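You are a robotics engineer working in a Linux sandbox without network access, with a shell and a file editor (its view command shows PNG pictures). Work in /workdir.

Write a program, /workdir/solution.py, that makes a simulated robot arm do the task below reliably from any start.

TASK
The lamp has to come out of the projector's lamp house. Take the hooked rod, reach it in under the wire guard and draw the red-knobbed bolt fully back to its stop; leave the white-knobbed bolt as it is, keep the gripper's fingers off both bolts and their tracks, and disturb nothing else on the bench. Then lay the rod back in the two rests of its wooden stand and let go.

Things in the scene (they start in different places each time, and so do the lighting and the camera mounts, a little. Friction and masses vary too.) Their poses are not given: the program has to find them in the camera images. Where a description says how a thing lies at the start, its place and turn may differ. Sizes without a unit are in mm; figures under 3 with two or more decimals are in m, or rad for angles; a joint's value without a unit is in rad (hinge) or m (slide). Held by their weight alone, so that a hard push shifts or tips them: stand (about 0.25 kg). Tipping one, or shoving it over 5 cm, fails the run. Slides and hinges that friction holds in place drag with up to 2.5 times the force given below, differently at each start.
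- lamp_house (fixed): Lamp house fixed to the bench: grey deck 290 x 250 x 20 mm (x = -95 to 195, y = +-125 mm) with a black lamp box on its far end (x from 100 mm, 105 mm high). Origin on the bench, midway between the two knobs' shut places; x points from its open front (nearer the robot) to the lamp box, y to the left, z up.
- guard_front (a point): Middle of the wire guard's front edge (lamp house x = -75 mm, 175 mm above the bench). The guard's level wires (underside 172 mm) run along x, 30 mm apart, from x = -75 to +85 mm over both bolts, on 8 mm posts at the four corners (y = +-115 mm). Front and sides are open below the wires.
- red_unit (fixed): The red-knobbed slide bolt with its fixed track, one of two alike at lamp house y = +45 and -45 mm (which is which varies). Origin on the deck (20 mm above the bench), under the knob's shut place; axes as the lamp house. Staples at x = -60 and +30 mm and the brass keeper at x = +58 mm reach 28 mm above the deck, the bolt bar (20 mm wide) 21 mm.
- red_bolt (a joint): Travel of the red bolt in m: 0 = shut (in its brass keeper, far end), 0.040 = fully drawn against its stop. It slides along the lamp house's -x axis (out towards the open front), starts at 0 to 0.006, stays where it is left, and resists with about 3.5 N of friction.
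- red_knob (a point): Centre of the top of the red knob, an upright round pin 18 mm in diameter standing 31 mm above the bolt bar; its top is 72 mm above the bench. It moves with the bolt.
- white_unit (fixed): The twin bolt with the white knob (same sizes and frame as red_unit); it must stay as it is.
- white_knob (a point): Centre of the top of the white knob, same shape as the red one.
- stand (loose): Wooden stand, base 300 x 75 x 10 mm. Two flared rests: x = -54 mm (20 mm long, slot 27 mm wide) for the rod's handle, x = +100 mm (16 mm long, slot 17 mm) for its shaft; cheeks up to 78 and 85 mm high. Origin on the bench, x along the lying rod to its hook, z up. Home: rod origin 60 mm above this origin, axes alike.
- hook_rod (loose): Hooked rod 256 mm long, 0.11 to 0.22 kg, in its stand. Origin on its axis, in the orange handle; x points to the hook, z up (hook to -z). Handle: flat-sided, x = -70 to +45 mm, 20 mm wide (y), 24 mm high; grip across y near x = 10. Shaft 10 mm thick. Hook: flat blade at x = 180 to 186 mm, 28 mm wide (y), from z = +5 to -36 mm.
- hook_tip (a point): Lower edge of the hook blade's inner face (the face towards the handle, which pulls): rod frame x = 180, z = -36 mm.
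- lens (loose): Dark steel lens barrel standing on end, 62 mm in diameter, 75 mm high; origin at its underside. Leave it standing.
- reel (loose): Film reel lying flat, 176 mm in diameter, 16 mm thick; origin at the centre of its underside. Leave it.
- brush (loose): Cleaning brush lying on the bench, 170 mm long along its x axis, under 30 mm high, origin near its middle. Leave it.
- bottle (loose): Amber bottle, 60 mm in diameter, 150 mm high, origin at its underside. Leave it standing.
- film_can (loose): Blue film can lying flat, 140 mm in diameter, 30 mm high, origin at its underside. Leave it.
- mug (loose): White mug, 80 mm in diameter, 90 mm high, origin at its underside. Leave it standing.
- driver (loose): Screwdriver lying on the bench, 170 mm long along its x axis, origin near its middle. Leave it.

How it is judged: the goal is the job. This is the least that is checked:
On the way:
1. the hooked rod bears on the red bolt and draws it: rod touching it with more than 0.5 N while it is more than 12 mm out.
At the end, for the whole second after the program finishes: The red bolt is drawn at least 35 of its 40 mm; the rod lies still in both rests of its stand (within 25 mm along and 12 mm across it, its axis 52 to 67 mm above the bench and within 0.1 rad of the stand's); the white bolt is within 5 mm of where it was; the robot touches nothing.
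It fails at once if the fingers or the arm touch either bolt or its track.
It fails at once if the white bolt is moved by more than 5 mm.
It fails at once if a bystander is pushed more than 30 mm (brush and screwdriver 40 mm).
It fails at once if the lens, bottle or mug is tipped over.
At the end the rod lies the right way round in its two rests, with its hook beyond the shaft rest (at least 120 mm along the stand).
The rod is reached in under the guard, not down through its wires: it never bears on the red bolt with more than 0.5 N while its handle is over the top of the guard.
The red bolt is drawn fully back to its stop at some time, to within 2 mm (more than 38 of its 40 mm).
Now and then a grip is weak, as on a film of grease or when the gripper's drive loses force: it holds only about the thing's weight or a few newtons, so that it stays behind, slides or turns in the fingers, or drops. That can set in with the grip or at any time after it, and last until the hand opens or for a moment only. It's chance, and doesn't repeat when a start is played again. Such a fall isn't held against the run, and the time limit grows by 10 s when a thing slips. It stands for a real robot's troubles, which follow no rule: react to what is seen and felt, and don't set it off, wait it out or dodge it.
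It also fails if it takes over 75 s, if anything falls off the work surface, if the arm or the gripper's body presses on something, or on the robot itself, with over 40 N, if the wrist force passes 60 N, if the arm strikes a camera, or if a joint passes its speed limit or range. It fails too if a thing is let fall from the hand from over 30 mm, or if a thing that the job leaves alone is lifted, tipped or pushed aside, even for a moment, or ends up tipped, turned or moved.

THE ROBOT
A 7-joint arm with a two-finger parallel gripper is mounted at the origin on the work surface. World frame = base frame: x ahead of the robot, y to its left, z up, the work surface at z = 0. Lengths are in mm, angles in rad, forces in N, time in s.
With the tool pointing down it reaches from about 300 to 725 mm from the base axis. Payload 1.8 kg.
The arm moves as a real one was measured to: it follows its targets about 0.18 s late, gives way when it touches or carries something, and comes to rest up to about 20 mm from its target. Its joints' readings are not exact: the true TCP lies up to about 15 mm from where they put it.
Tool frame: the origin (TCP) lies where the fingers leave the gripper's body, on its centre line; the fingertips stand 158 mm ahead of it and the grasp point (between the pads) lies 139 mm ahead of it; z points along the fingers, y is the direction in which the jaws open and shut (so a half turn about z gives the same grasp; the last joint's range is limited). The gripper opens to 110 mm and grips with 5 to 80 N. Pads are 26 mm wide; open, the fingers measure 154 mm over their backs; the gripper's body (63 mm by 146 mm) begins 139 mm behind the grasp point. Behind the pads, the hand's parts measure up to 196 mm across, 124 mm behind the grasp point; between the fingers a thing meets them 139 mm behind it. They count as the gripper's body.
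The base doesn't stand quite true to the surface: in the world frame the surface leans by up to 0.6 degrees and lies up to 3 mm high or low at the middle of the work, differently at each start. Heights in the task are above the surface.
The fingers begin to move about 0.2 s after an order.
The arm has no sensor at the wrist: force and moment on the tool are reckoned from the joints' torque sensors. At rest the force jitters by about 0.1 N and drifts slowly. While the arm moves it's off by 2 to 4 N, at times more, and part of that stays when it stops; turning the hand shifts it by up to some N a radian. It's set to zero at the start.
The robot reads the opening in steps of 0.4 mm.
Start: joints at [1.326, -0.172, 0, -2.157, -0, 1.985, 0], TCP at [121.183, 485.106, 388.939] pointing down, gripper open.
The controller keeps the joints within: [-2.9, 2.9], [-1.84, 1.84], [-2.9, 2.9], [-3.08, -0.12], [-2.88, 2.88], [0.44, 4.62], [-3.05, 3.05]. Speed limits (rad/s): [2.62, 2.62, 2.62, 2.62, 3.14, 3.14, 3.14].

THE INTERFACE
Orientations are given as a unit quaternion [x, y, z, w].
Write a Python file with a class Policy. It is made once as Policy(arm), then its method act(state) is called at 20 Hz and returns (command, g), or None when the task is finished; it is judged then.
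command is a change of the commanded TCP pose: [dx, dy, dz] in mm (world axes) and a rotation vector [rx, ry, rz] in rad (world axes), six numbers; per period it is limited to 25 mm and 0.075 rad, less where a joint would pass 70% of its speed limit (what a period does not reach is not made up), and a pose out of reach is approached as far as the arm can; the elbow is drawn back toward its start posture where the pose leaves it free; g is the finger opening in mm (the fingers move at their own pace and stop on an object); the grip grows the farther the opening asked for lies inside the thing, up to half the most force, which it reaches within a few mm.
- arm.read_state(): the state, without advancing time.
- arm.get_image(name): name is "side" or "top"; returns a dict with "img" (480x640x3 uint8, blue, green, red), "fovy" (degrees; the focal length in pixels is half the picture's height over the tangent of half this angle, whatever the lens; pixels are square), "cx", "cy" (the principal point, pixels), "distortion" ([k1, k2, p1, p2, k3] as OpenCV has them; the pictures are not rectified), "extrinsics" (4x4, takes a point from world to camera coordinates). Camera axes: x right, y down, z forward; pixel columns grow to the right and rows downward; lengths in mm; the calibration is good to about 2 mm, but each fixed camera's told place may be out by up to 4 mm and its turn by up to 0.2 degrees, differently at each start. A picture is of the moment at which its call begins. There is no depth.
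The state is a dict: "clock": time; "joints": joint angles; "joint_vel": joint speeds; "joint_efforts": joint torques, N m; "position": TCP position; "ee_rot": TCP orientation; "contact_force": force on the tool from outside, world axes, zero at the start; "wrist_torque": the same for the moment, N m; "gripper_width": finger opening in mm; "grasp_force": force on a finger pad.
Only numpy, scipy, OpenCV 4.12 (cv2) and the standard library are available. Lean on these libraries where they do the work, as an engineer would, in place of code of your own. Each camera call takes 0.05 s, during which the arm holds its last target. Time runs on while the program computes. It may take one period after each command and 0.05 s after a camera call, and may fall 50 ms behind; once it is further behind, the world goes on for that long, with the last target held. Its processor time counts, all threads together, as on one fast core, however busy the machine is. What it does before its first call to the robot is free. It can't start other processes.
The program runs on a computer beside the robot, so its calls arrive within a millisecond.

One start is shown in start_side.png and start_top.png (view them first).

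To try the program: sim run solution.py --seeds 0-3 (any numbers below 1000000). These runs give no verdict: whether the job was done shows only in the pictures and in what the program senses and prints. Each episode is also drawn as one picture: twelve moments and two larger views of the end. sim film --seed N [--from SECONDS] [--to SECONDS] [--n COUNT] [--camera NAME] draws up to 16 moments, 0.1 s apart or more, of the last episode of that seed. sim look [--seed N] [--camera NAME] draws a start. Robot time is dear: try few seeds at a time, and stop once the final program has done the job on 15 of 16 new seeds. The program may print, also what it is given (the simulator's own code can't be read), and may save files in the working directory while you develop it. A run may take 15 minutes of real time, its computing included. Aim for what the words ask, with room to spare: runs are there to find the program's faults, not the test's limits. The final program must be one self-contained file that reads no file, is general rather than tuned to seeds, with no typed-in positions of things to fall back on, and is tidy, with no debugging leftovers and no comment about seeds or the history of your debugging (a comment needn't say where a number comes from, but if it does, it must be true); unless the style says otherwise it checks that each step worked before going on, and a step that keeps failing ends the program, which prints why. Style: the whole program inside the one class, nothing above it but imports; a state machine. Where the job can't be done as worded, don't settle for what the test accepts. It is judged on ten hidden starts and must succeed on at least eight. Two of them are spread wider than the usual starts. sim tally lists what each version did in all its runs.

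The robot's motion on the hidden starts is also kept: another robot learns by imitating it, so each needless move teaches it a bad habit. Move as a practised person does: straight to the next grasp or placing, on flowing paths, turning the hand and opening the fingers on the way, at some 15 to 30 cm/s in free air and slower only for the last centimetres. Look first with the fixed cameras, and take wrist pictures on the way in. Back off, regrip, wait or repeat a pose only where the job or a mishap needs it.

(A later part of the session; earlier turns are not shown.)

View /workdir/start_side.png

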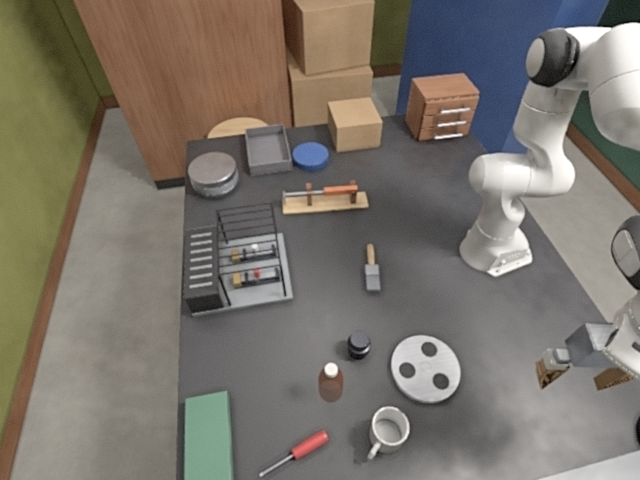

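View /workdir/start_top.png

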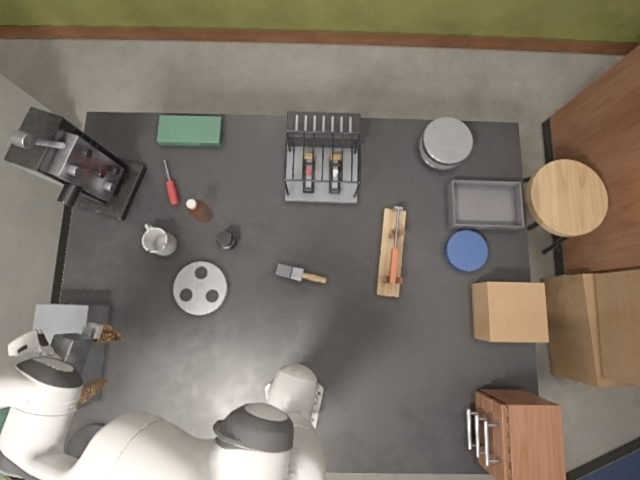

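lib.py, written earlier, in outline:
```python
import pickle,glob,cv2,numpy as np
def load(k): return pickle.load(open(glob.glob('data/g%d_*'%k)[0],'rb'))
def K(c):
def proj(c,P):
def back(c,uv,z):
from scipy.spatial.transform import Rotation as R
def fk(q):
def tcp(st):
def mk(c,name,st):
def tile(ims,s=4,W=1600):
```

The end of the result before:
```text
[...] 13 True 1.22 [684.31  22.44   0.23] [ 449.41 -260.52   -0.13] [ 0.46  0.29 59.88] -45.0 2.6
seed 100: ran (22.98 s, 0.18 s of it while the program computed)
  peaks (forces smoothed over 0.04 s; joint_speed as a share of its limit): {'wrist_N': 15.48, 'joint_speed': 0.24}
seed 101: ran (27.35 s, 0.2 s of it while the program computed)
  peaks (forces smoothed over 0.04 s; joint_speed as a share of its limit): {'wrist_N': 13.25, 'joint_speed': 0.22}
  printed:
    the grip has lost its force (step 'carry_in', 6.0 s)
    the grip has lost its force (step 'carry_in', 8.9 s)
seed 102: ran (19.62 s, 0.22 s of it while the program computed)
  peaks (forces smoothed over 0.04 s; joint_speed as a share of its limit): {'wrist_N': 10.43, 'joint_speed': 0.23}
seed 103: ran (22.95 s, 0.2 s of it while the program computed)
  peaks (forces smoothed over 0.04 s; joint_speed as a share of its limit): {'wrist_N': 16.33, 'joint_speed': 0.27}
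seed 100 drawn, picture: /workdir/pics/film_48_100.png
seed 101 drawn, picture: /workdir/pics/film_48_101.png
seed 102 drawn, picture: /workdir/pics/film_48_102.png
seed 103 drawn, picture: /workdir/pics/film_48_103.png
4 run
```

```bash
cd /workdir && cat > ends.py <<'EOF'
import sys,glob,os,cv2,numpy as np
from lib import tile
ims=[]
for s in sys.argv[1:]:
    f=max(glob.glob('pics/film_*_%s.png'%s),key=os.path.getmtime);im=cv2.imread(f)
    c=im[815:1025,750:1010].copy();cv2.putText(c,s,(2,12),0,.4,(0,255,255));ims.append(c)
cv2.imwrite('a.png',tile(ims,3))
EOF
python3 ends.py 100 101 102 103; sim tally | tail -2
```

View /workdir/a.png

View /workdir/pics/film_48_101.png

```text
version 22, dev.py: 1 runs, on seeds 14; peak wrist force 14 N, highest fall 0 mm, largest shift of a thing to be left alone 0 mm
version 23, solution.py as it stands: 4 runs, on seeds 100-103; peak wrist force 16 N, highest fall 0 mm, largest shift of a thing to be left alone 0 mm
```

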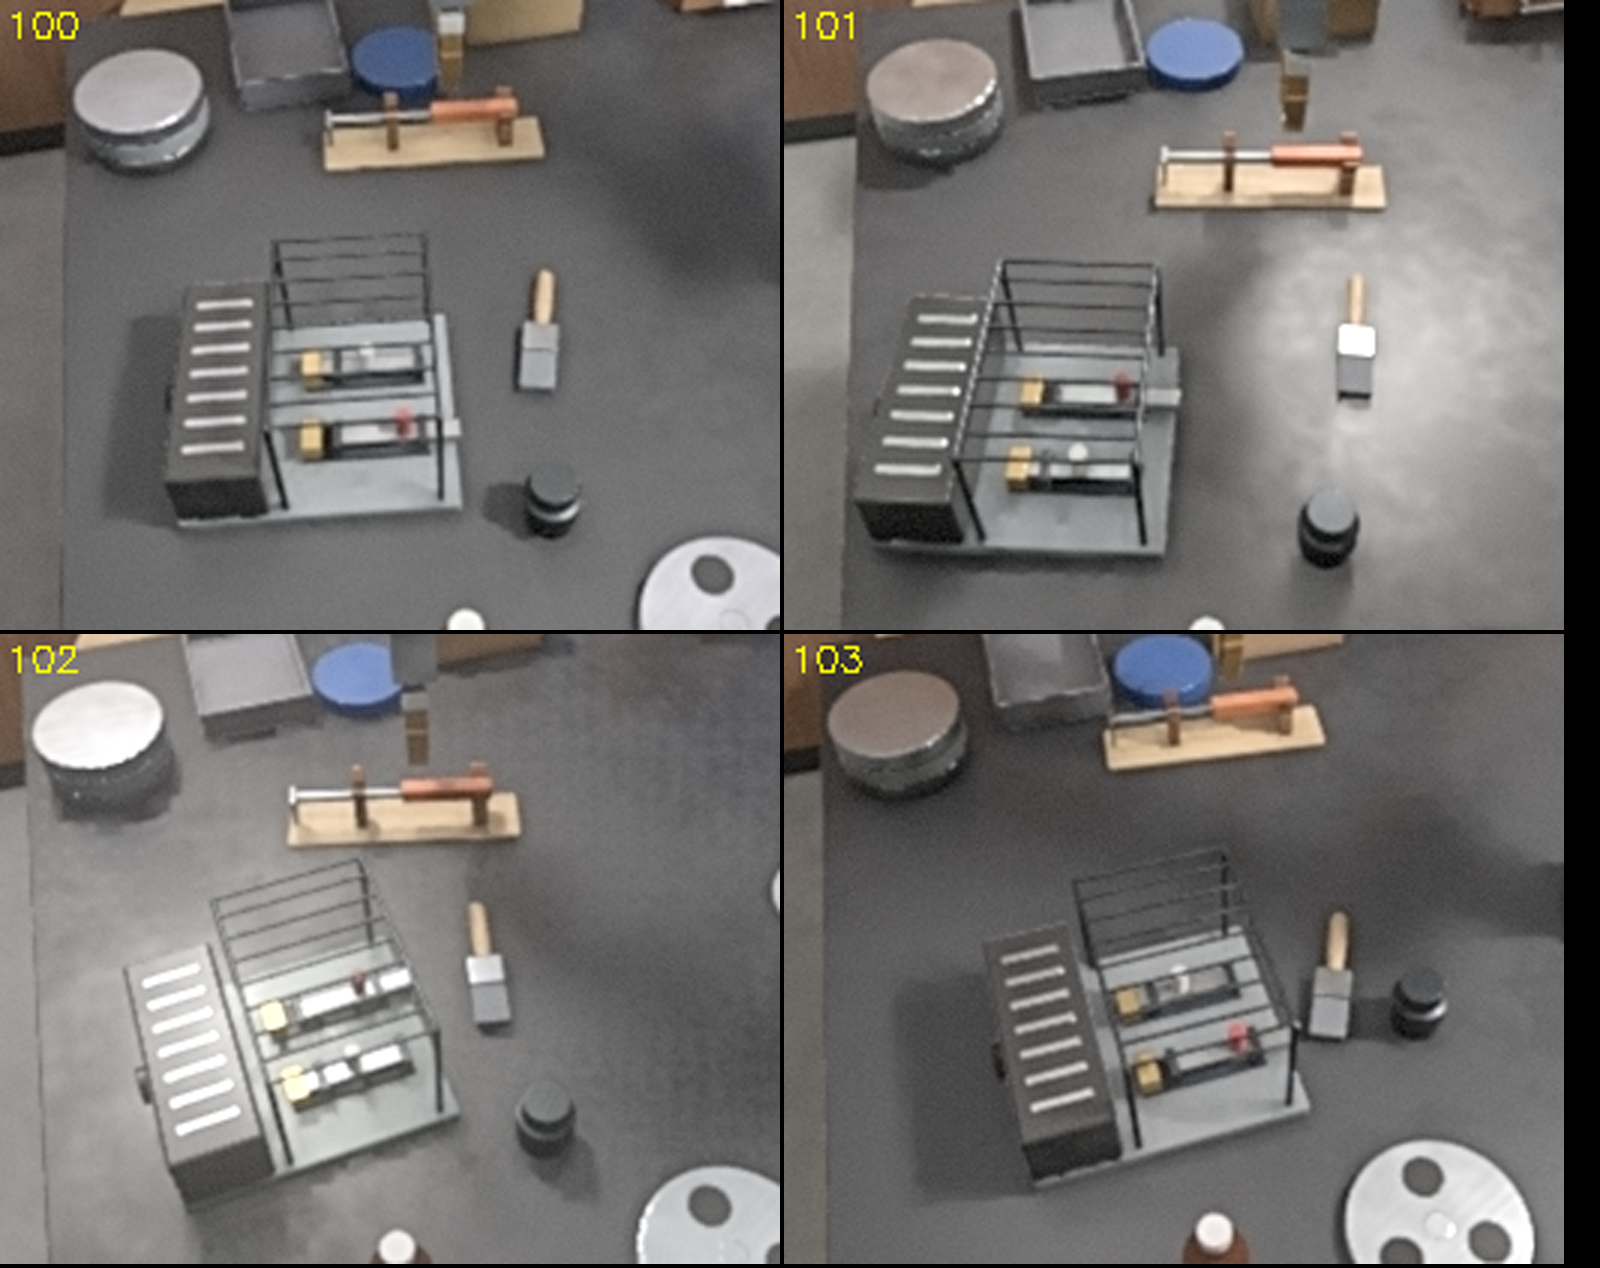

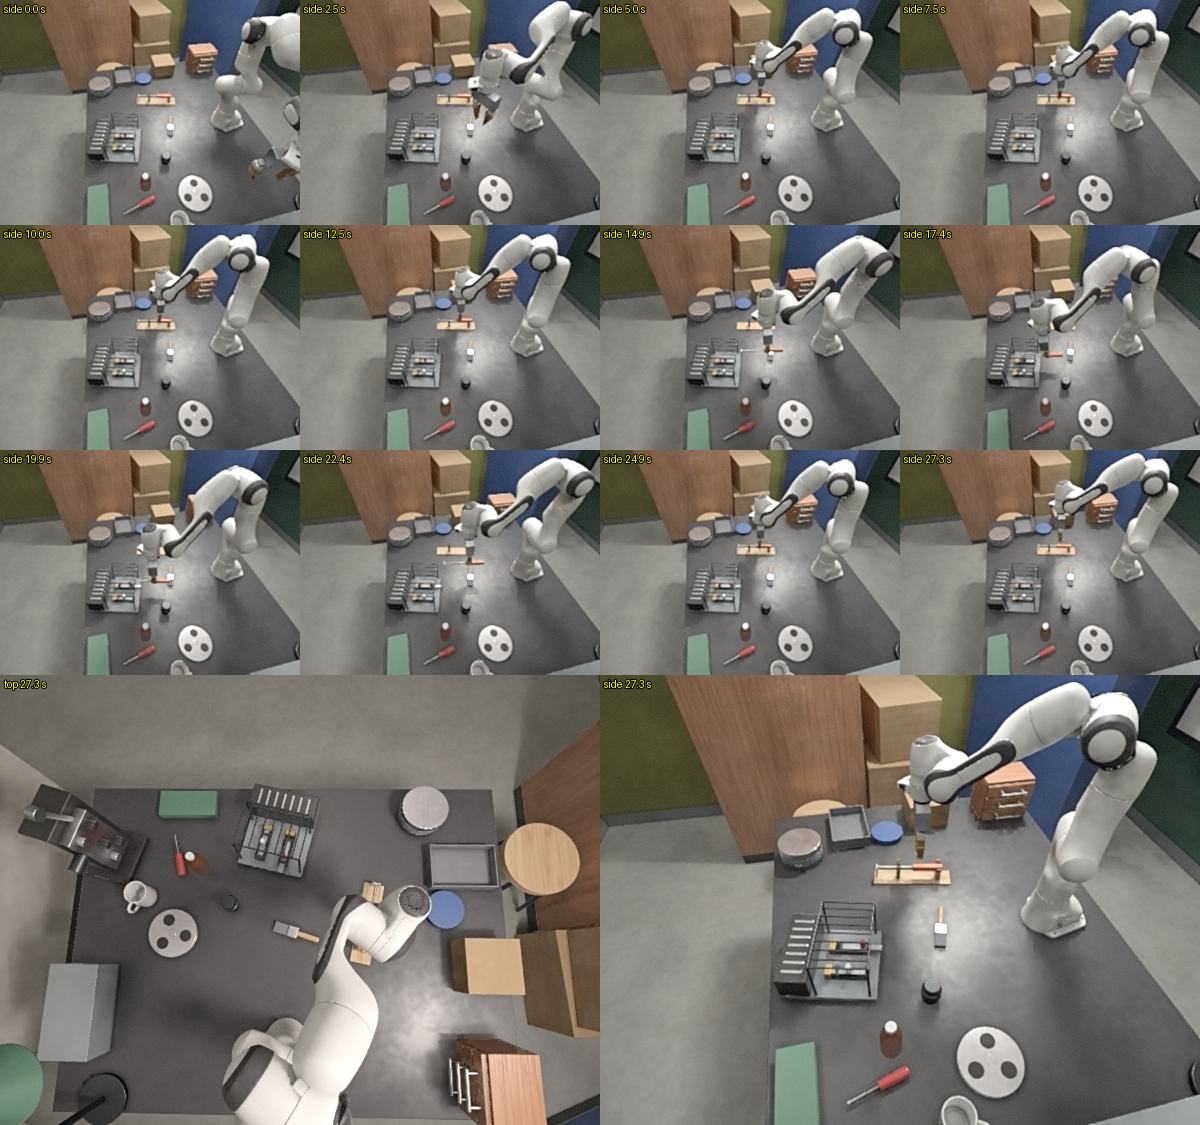

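```bash
cd /workdir && sim run solution.py --seeds 104-107; python3 ends.py 104 105 106 107; sim tally | tail -1
```

View /workdir/a.png

```text
seed 104: ran (28.89 s, 0.19 s of it while the program computed)
  peaks (forces smoothed over 0.04 s; joint_speed as a share of its limit): {'wrist_N': 13.97, 'joint_speed': 0.22}
  printed:
    the grip has lost its force (step 'carry_in', 7.1 s)
seed 105: ran (22.34 s, 0.24 s of it while the program computed)
  peaks (forces smoothed over 0.04 s; joint_speed as a share of its limit): {'wrist_N': 14.57, 'joint_speed': 0.29}
seed 106: ran (20.81 s, 0.21 s of it while the program computed)
  peaks (forces smoothed over 0.04 s; joint_speed as a share of its limit): {'wrist_N': 13.01, 'joint_speed': 0.22}
seed 107: ran (19.85 s, 0.2 s of it while the program computed)
  peaks (forces smoothed over 0.04 s; joint_speed as a share of its limit): {'wrist_N': 15.33, 'joint_speed': 0.22}
seed 104 drawn, picture: /workdir/pics/film_52_104.png
seed 105 drawn, picture: /workdir/pics/film_52_105.png
seed 106 drawn, picture: /workdir/pics/film_52_106.png
seed 107 drawn, picture: /workdir/pics/film_52_107.png
4 run
version 23, solution.py as it stands: 8 runs, on seeds 100-107; peak wrist force 16 N, highest fall 0 mm, largest shift of a thing to be left alone 0 mm
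```

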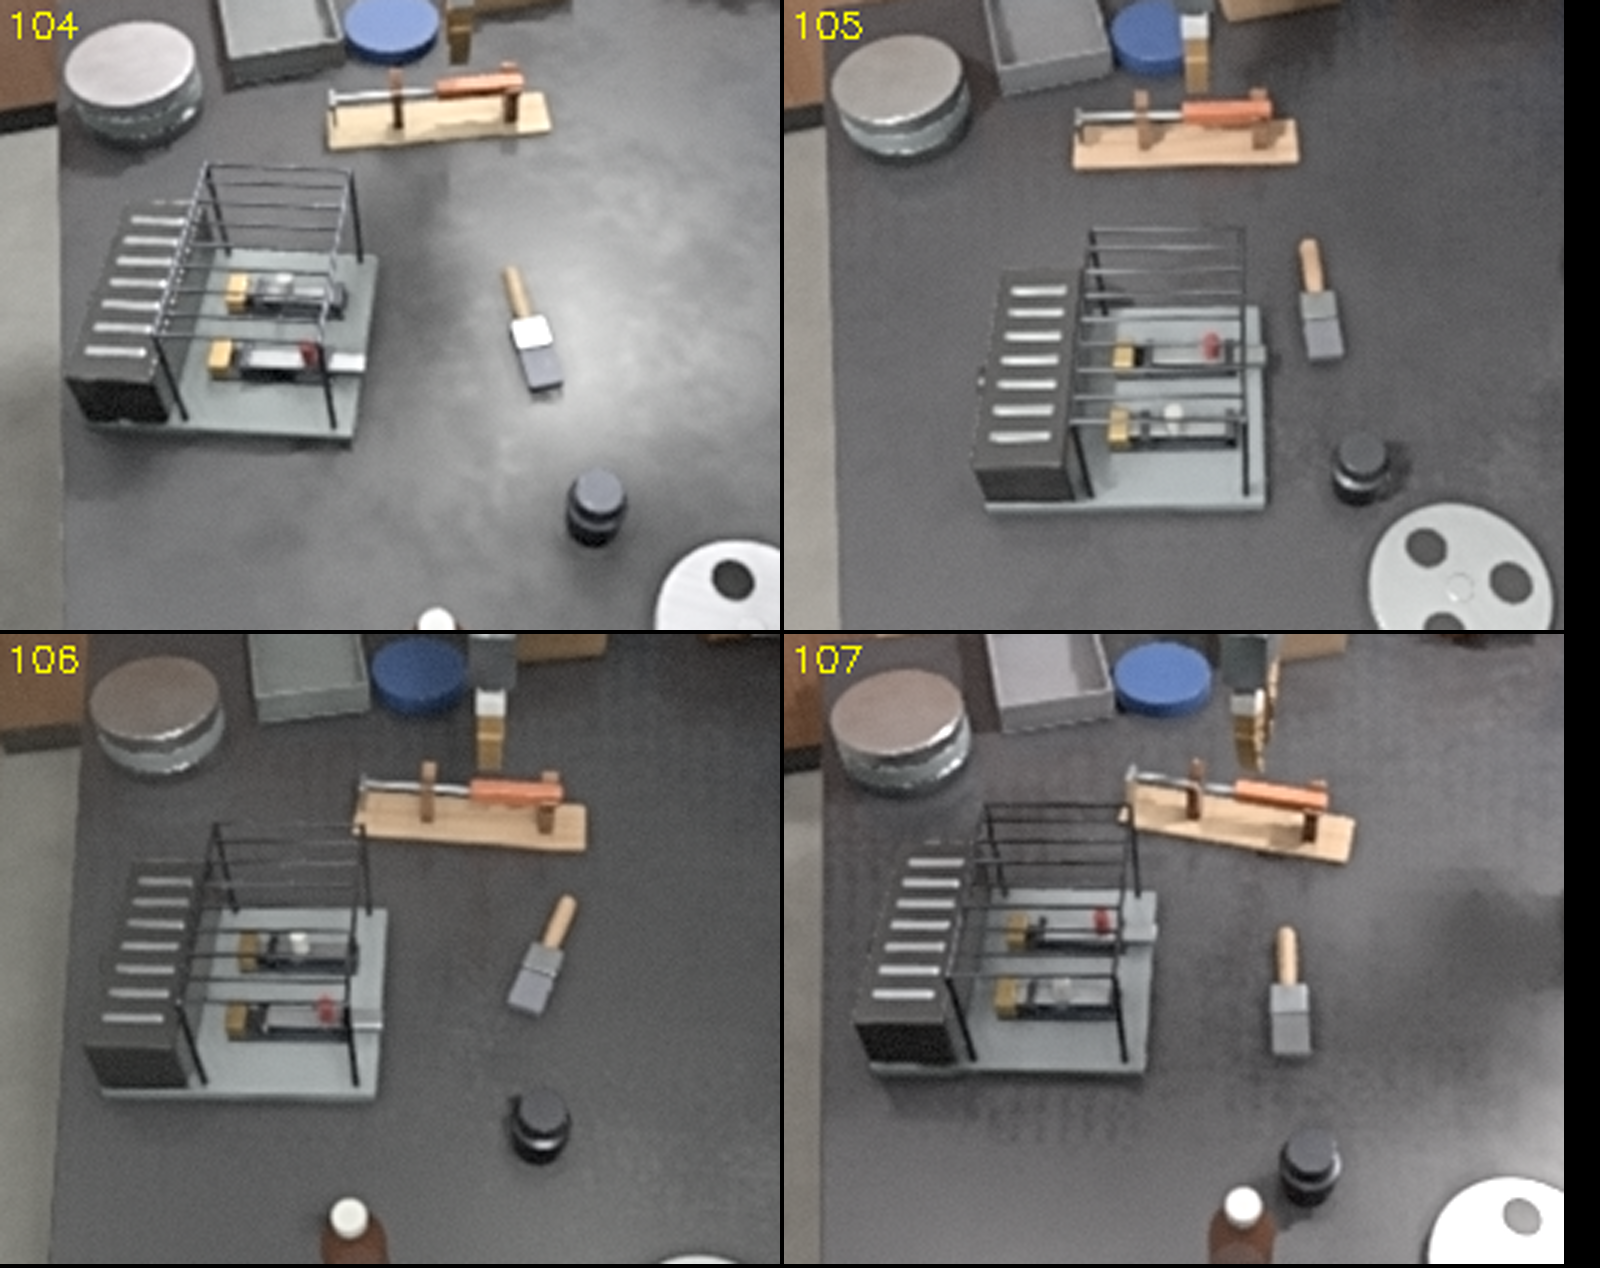

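```bash
cd /workdir && python3 - <<'EOF'
import pickle,glob,numpy as np
for k in range(0,28):
    try: d=pickle.load(open('runs/r%d.pkl'%k,'rb'))
    except Exception: continue
    g=np.array([(l['st']['grasp_force'],l['st']['gripper_width']) for l in d['L'] if l['place']=='grip'])
    if not len(g): continue
    h=g[(g[:,1]>15)&(g[:,1]<19)]
    print(k,len(h),np.sort(h[:,0])[:5].round(1), g[:3,0].round(0))
EOF
sim film --seed 104 --from 6.5 --to 12.5 --n 12 --camera side
```

```bash
cd /workdir && sim run solution.py --seeds 108-111; python3 ends.py 108 109 110 111; sim tally | tail -1
```

View /workdir/a.png

```text
0 222 [39.9 39.9 39.9 39.9 39.9] [40. 40. 40.]
1 206 [40. 40. 40. 40. 40.] [40. 40. 40.]
2 243 [40. 40. 40. 40. 40.] [40. 40. 40.]
3 205 [39.6 39.7 39.7 39.7 39.7] [40. 40. 40.]
4 93 [15.4 15.4 15.4 15.4 15.4] [40. 40. 40.]
5 227 [40. 40. 40. 40. 40.] [40. 40. 40.]
6 233 [40. 40. 40. 40. 40.] [40. 40. 40.]
7 199 [40. 40. 40. 40. 40.] [40. 40. 40.]
8 274 [40. 40. 40. 40. 40.] [40. 40. 40.]
9 65 [39.9 40.  40.  40.  40. ] [40. 40. 40.]
11 35 [39.9 40.  40.  40.  40. ] [40. 40. 40.]
12 568 [39.9 39.9 39.9 40.  40. ] [40. 40. 40.]
13 204 [39.9 39.9 40.  40.  40. ] [40. 40. 40.]
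14 218 [40. 40. 40. 40. 40.] [40. 40. 40.]
15 226 [40. 40. 40. 40. 40.] [40. 40. 40.]
16 851 [39.9 39.9 39.9 40.  40. ] [40. 40. 40.]
17 213 [40. 40. 40. 40. 40.] [40. 40. 40.]
18 150 [40. 40. 40. 40. 40.] [40. 40. 40.]
19 218 [40. 40. 40. 40. 40.] [40. 40. 40.]
20 182 [40. 40. 40. 40. 40.] [40. 40. 40.]
21 191 [39.9 39.9 39.9 39.9 39.9] [40. 40. 40.]
22 228 [40. 40. 40. 40. 40.] [40. 40. 40.]
23 233 [39.9 40.  40.  40.  40. ] [40. 40. 40.]
24 203 [40. 40. 40. 40. 40.] [40. 40. 40.]
25 227 [39.9 40.  40.  40.  40. ] [40. 40. 40.]
26 262 [39.9 39.9 39.9 40.  40. ] [40. 40. 40.]
27 218 [40. 40. 40. 40. 40.] [40. 40. 40.]
picture: /workdir/pics/part_3_104.png
```

```text
seed 108: ran (21.65 s, 0.2 s of it while the program computed)
  peaks (forces smoothed over 0.04 s; joint_speed as a share of its limit): {'wrist_N': 14.52, 'joint_speed': 0.23}
seed 109: ran (32.72 s, 0.22 s of it while the program computed)
  peaks (forces smoothed over 0.04 s; joint_speed as a share of its limit): {'wrist_N': 24.61, 'joint_speed': 0.24}
  printed:
    the grip has lost its force (step 'insert', 9.7 s)
    the hook did not come down behind the knob (step 'insert', 12.3 s)
    The bolt, 40 mm out, is not surely at its stop; hooking it again
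    The bolt, 40 mm out, is not surely at its stop; hooking it again
seed 110: ran (25.01 s, 0.21 s of it while the program computed)
  peaks (forces smoothed over 0.04 s; joint_speed as a share of its limit): {'wrist_N': 15.59, 'joint_speed': 0.23}
  printed:
    the grip has lost its force (step 'carry_in', 6.2 s)
seed 111: ran (21.36 s, 0.21 s of it while the program computed)
  peaks (forces smoothed over 0.04 s; joint_speed as a share of its limit): {'wrist_N': 10.43, 'joint_speed': 0.25}
seed 108 drawn, picture: /workdir/pics/film_56_108.png
seed 109 drawn, picture: /workdir/pics/film_56_109.png
seed 110 drawn, picture: /workdir/pics/film_56_110.png
seed 111 drawn, picture: /workdir/pics/film_56_111.png
4 run
version 23, solution.py as it stands: 12 runs, on seeds 100-111; peak wrist force 25 N, highest fall 0 mm, largest shift of a thing to be left alone 0 mm
```

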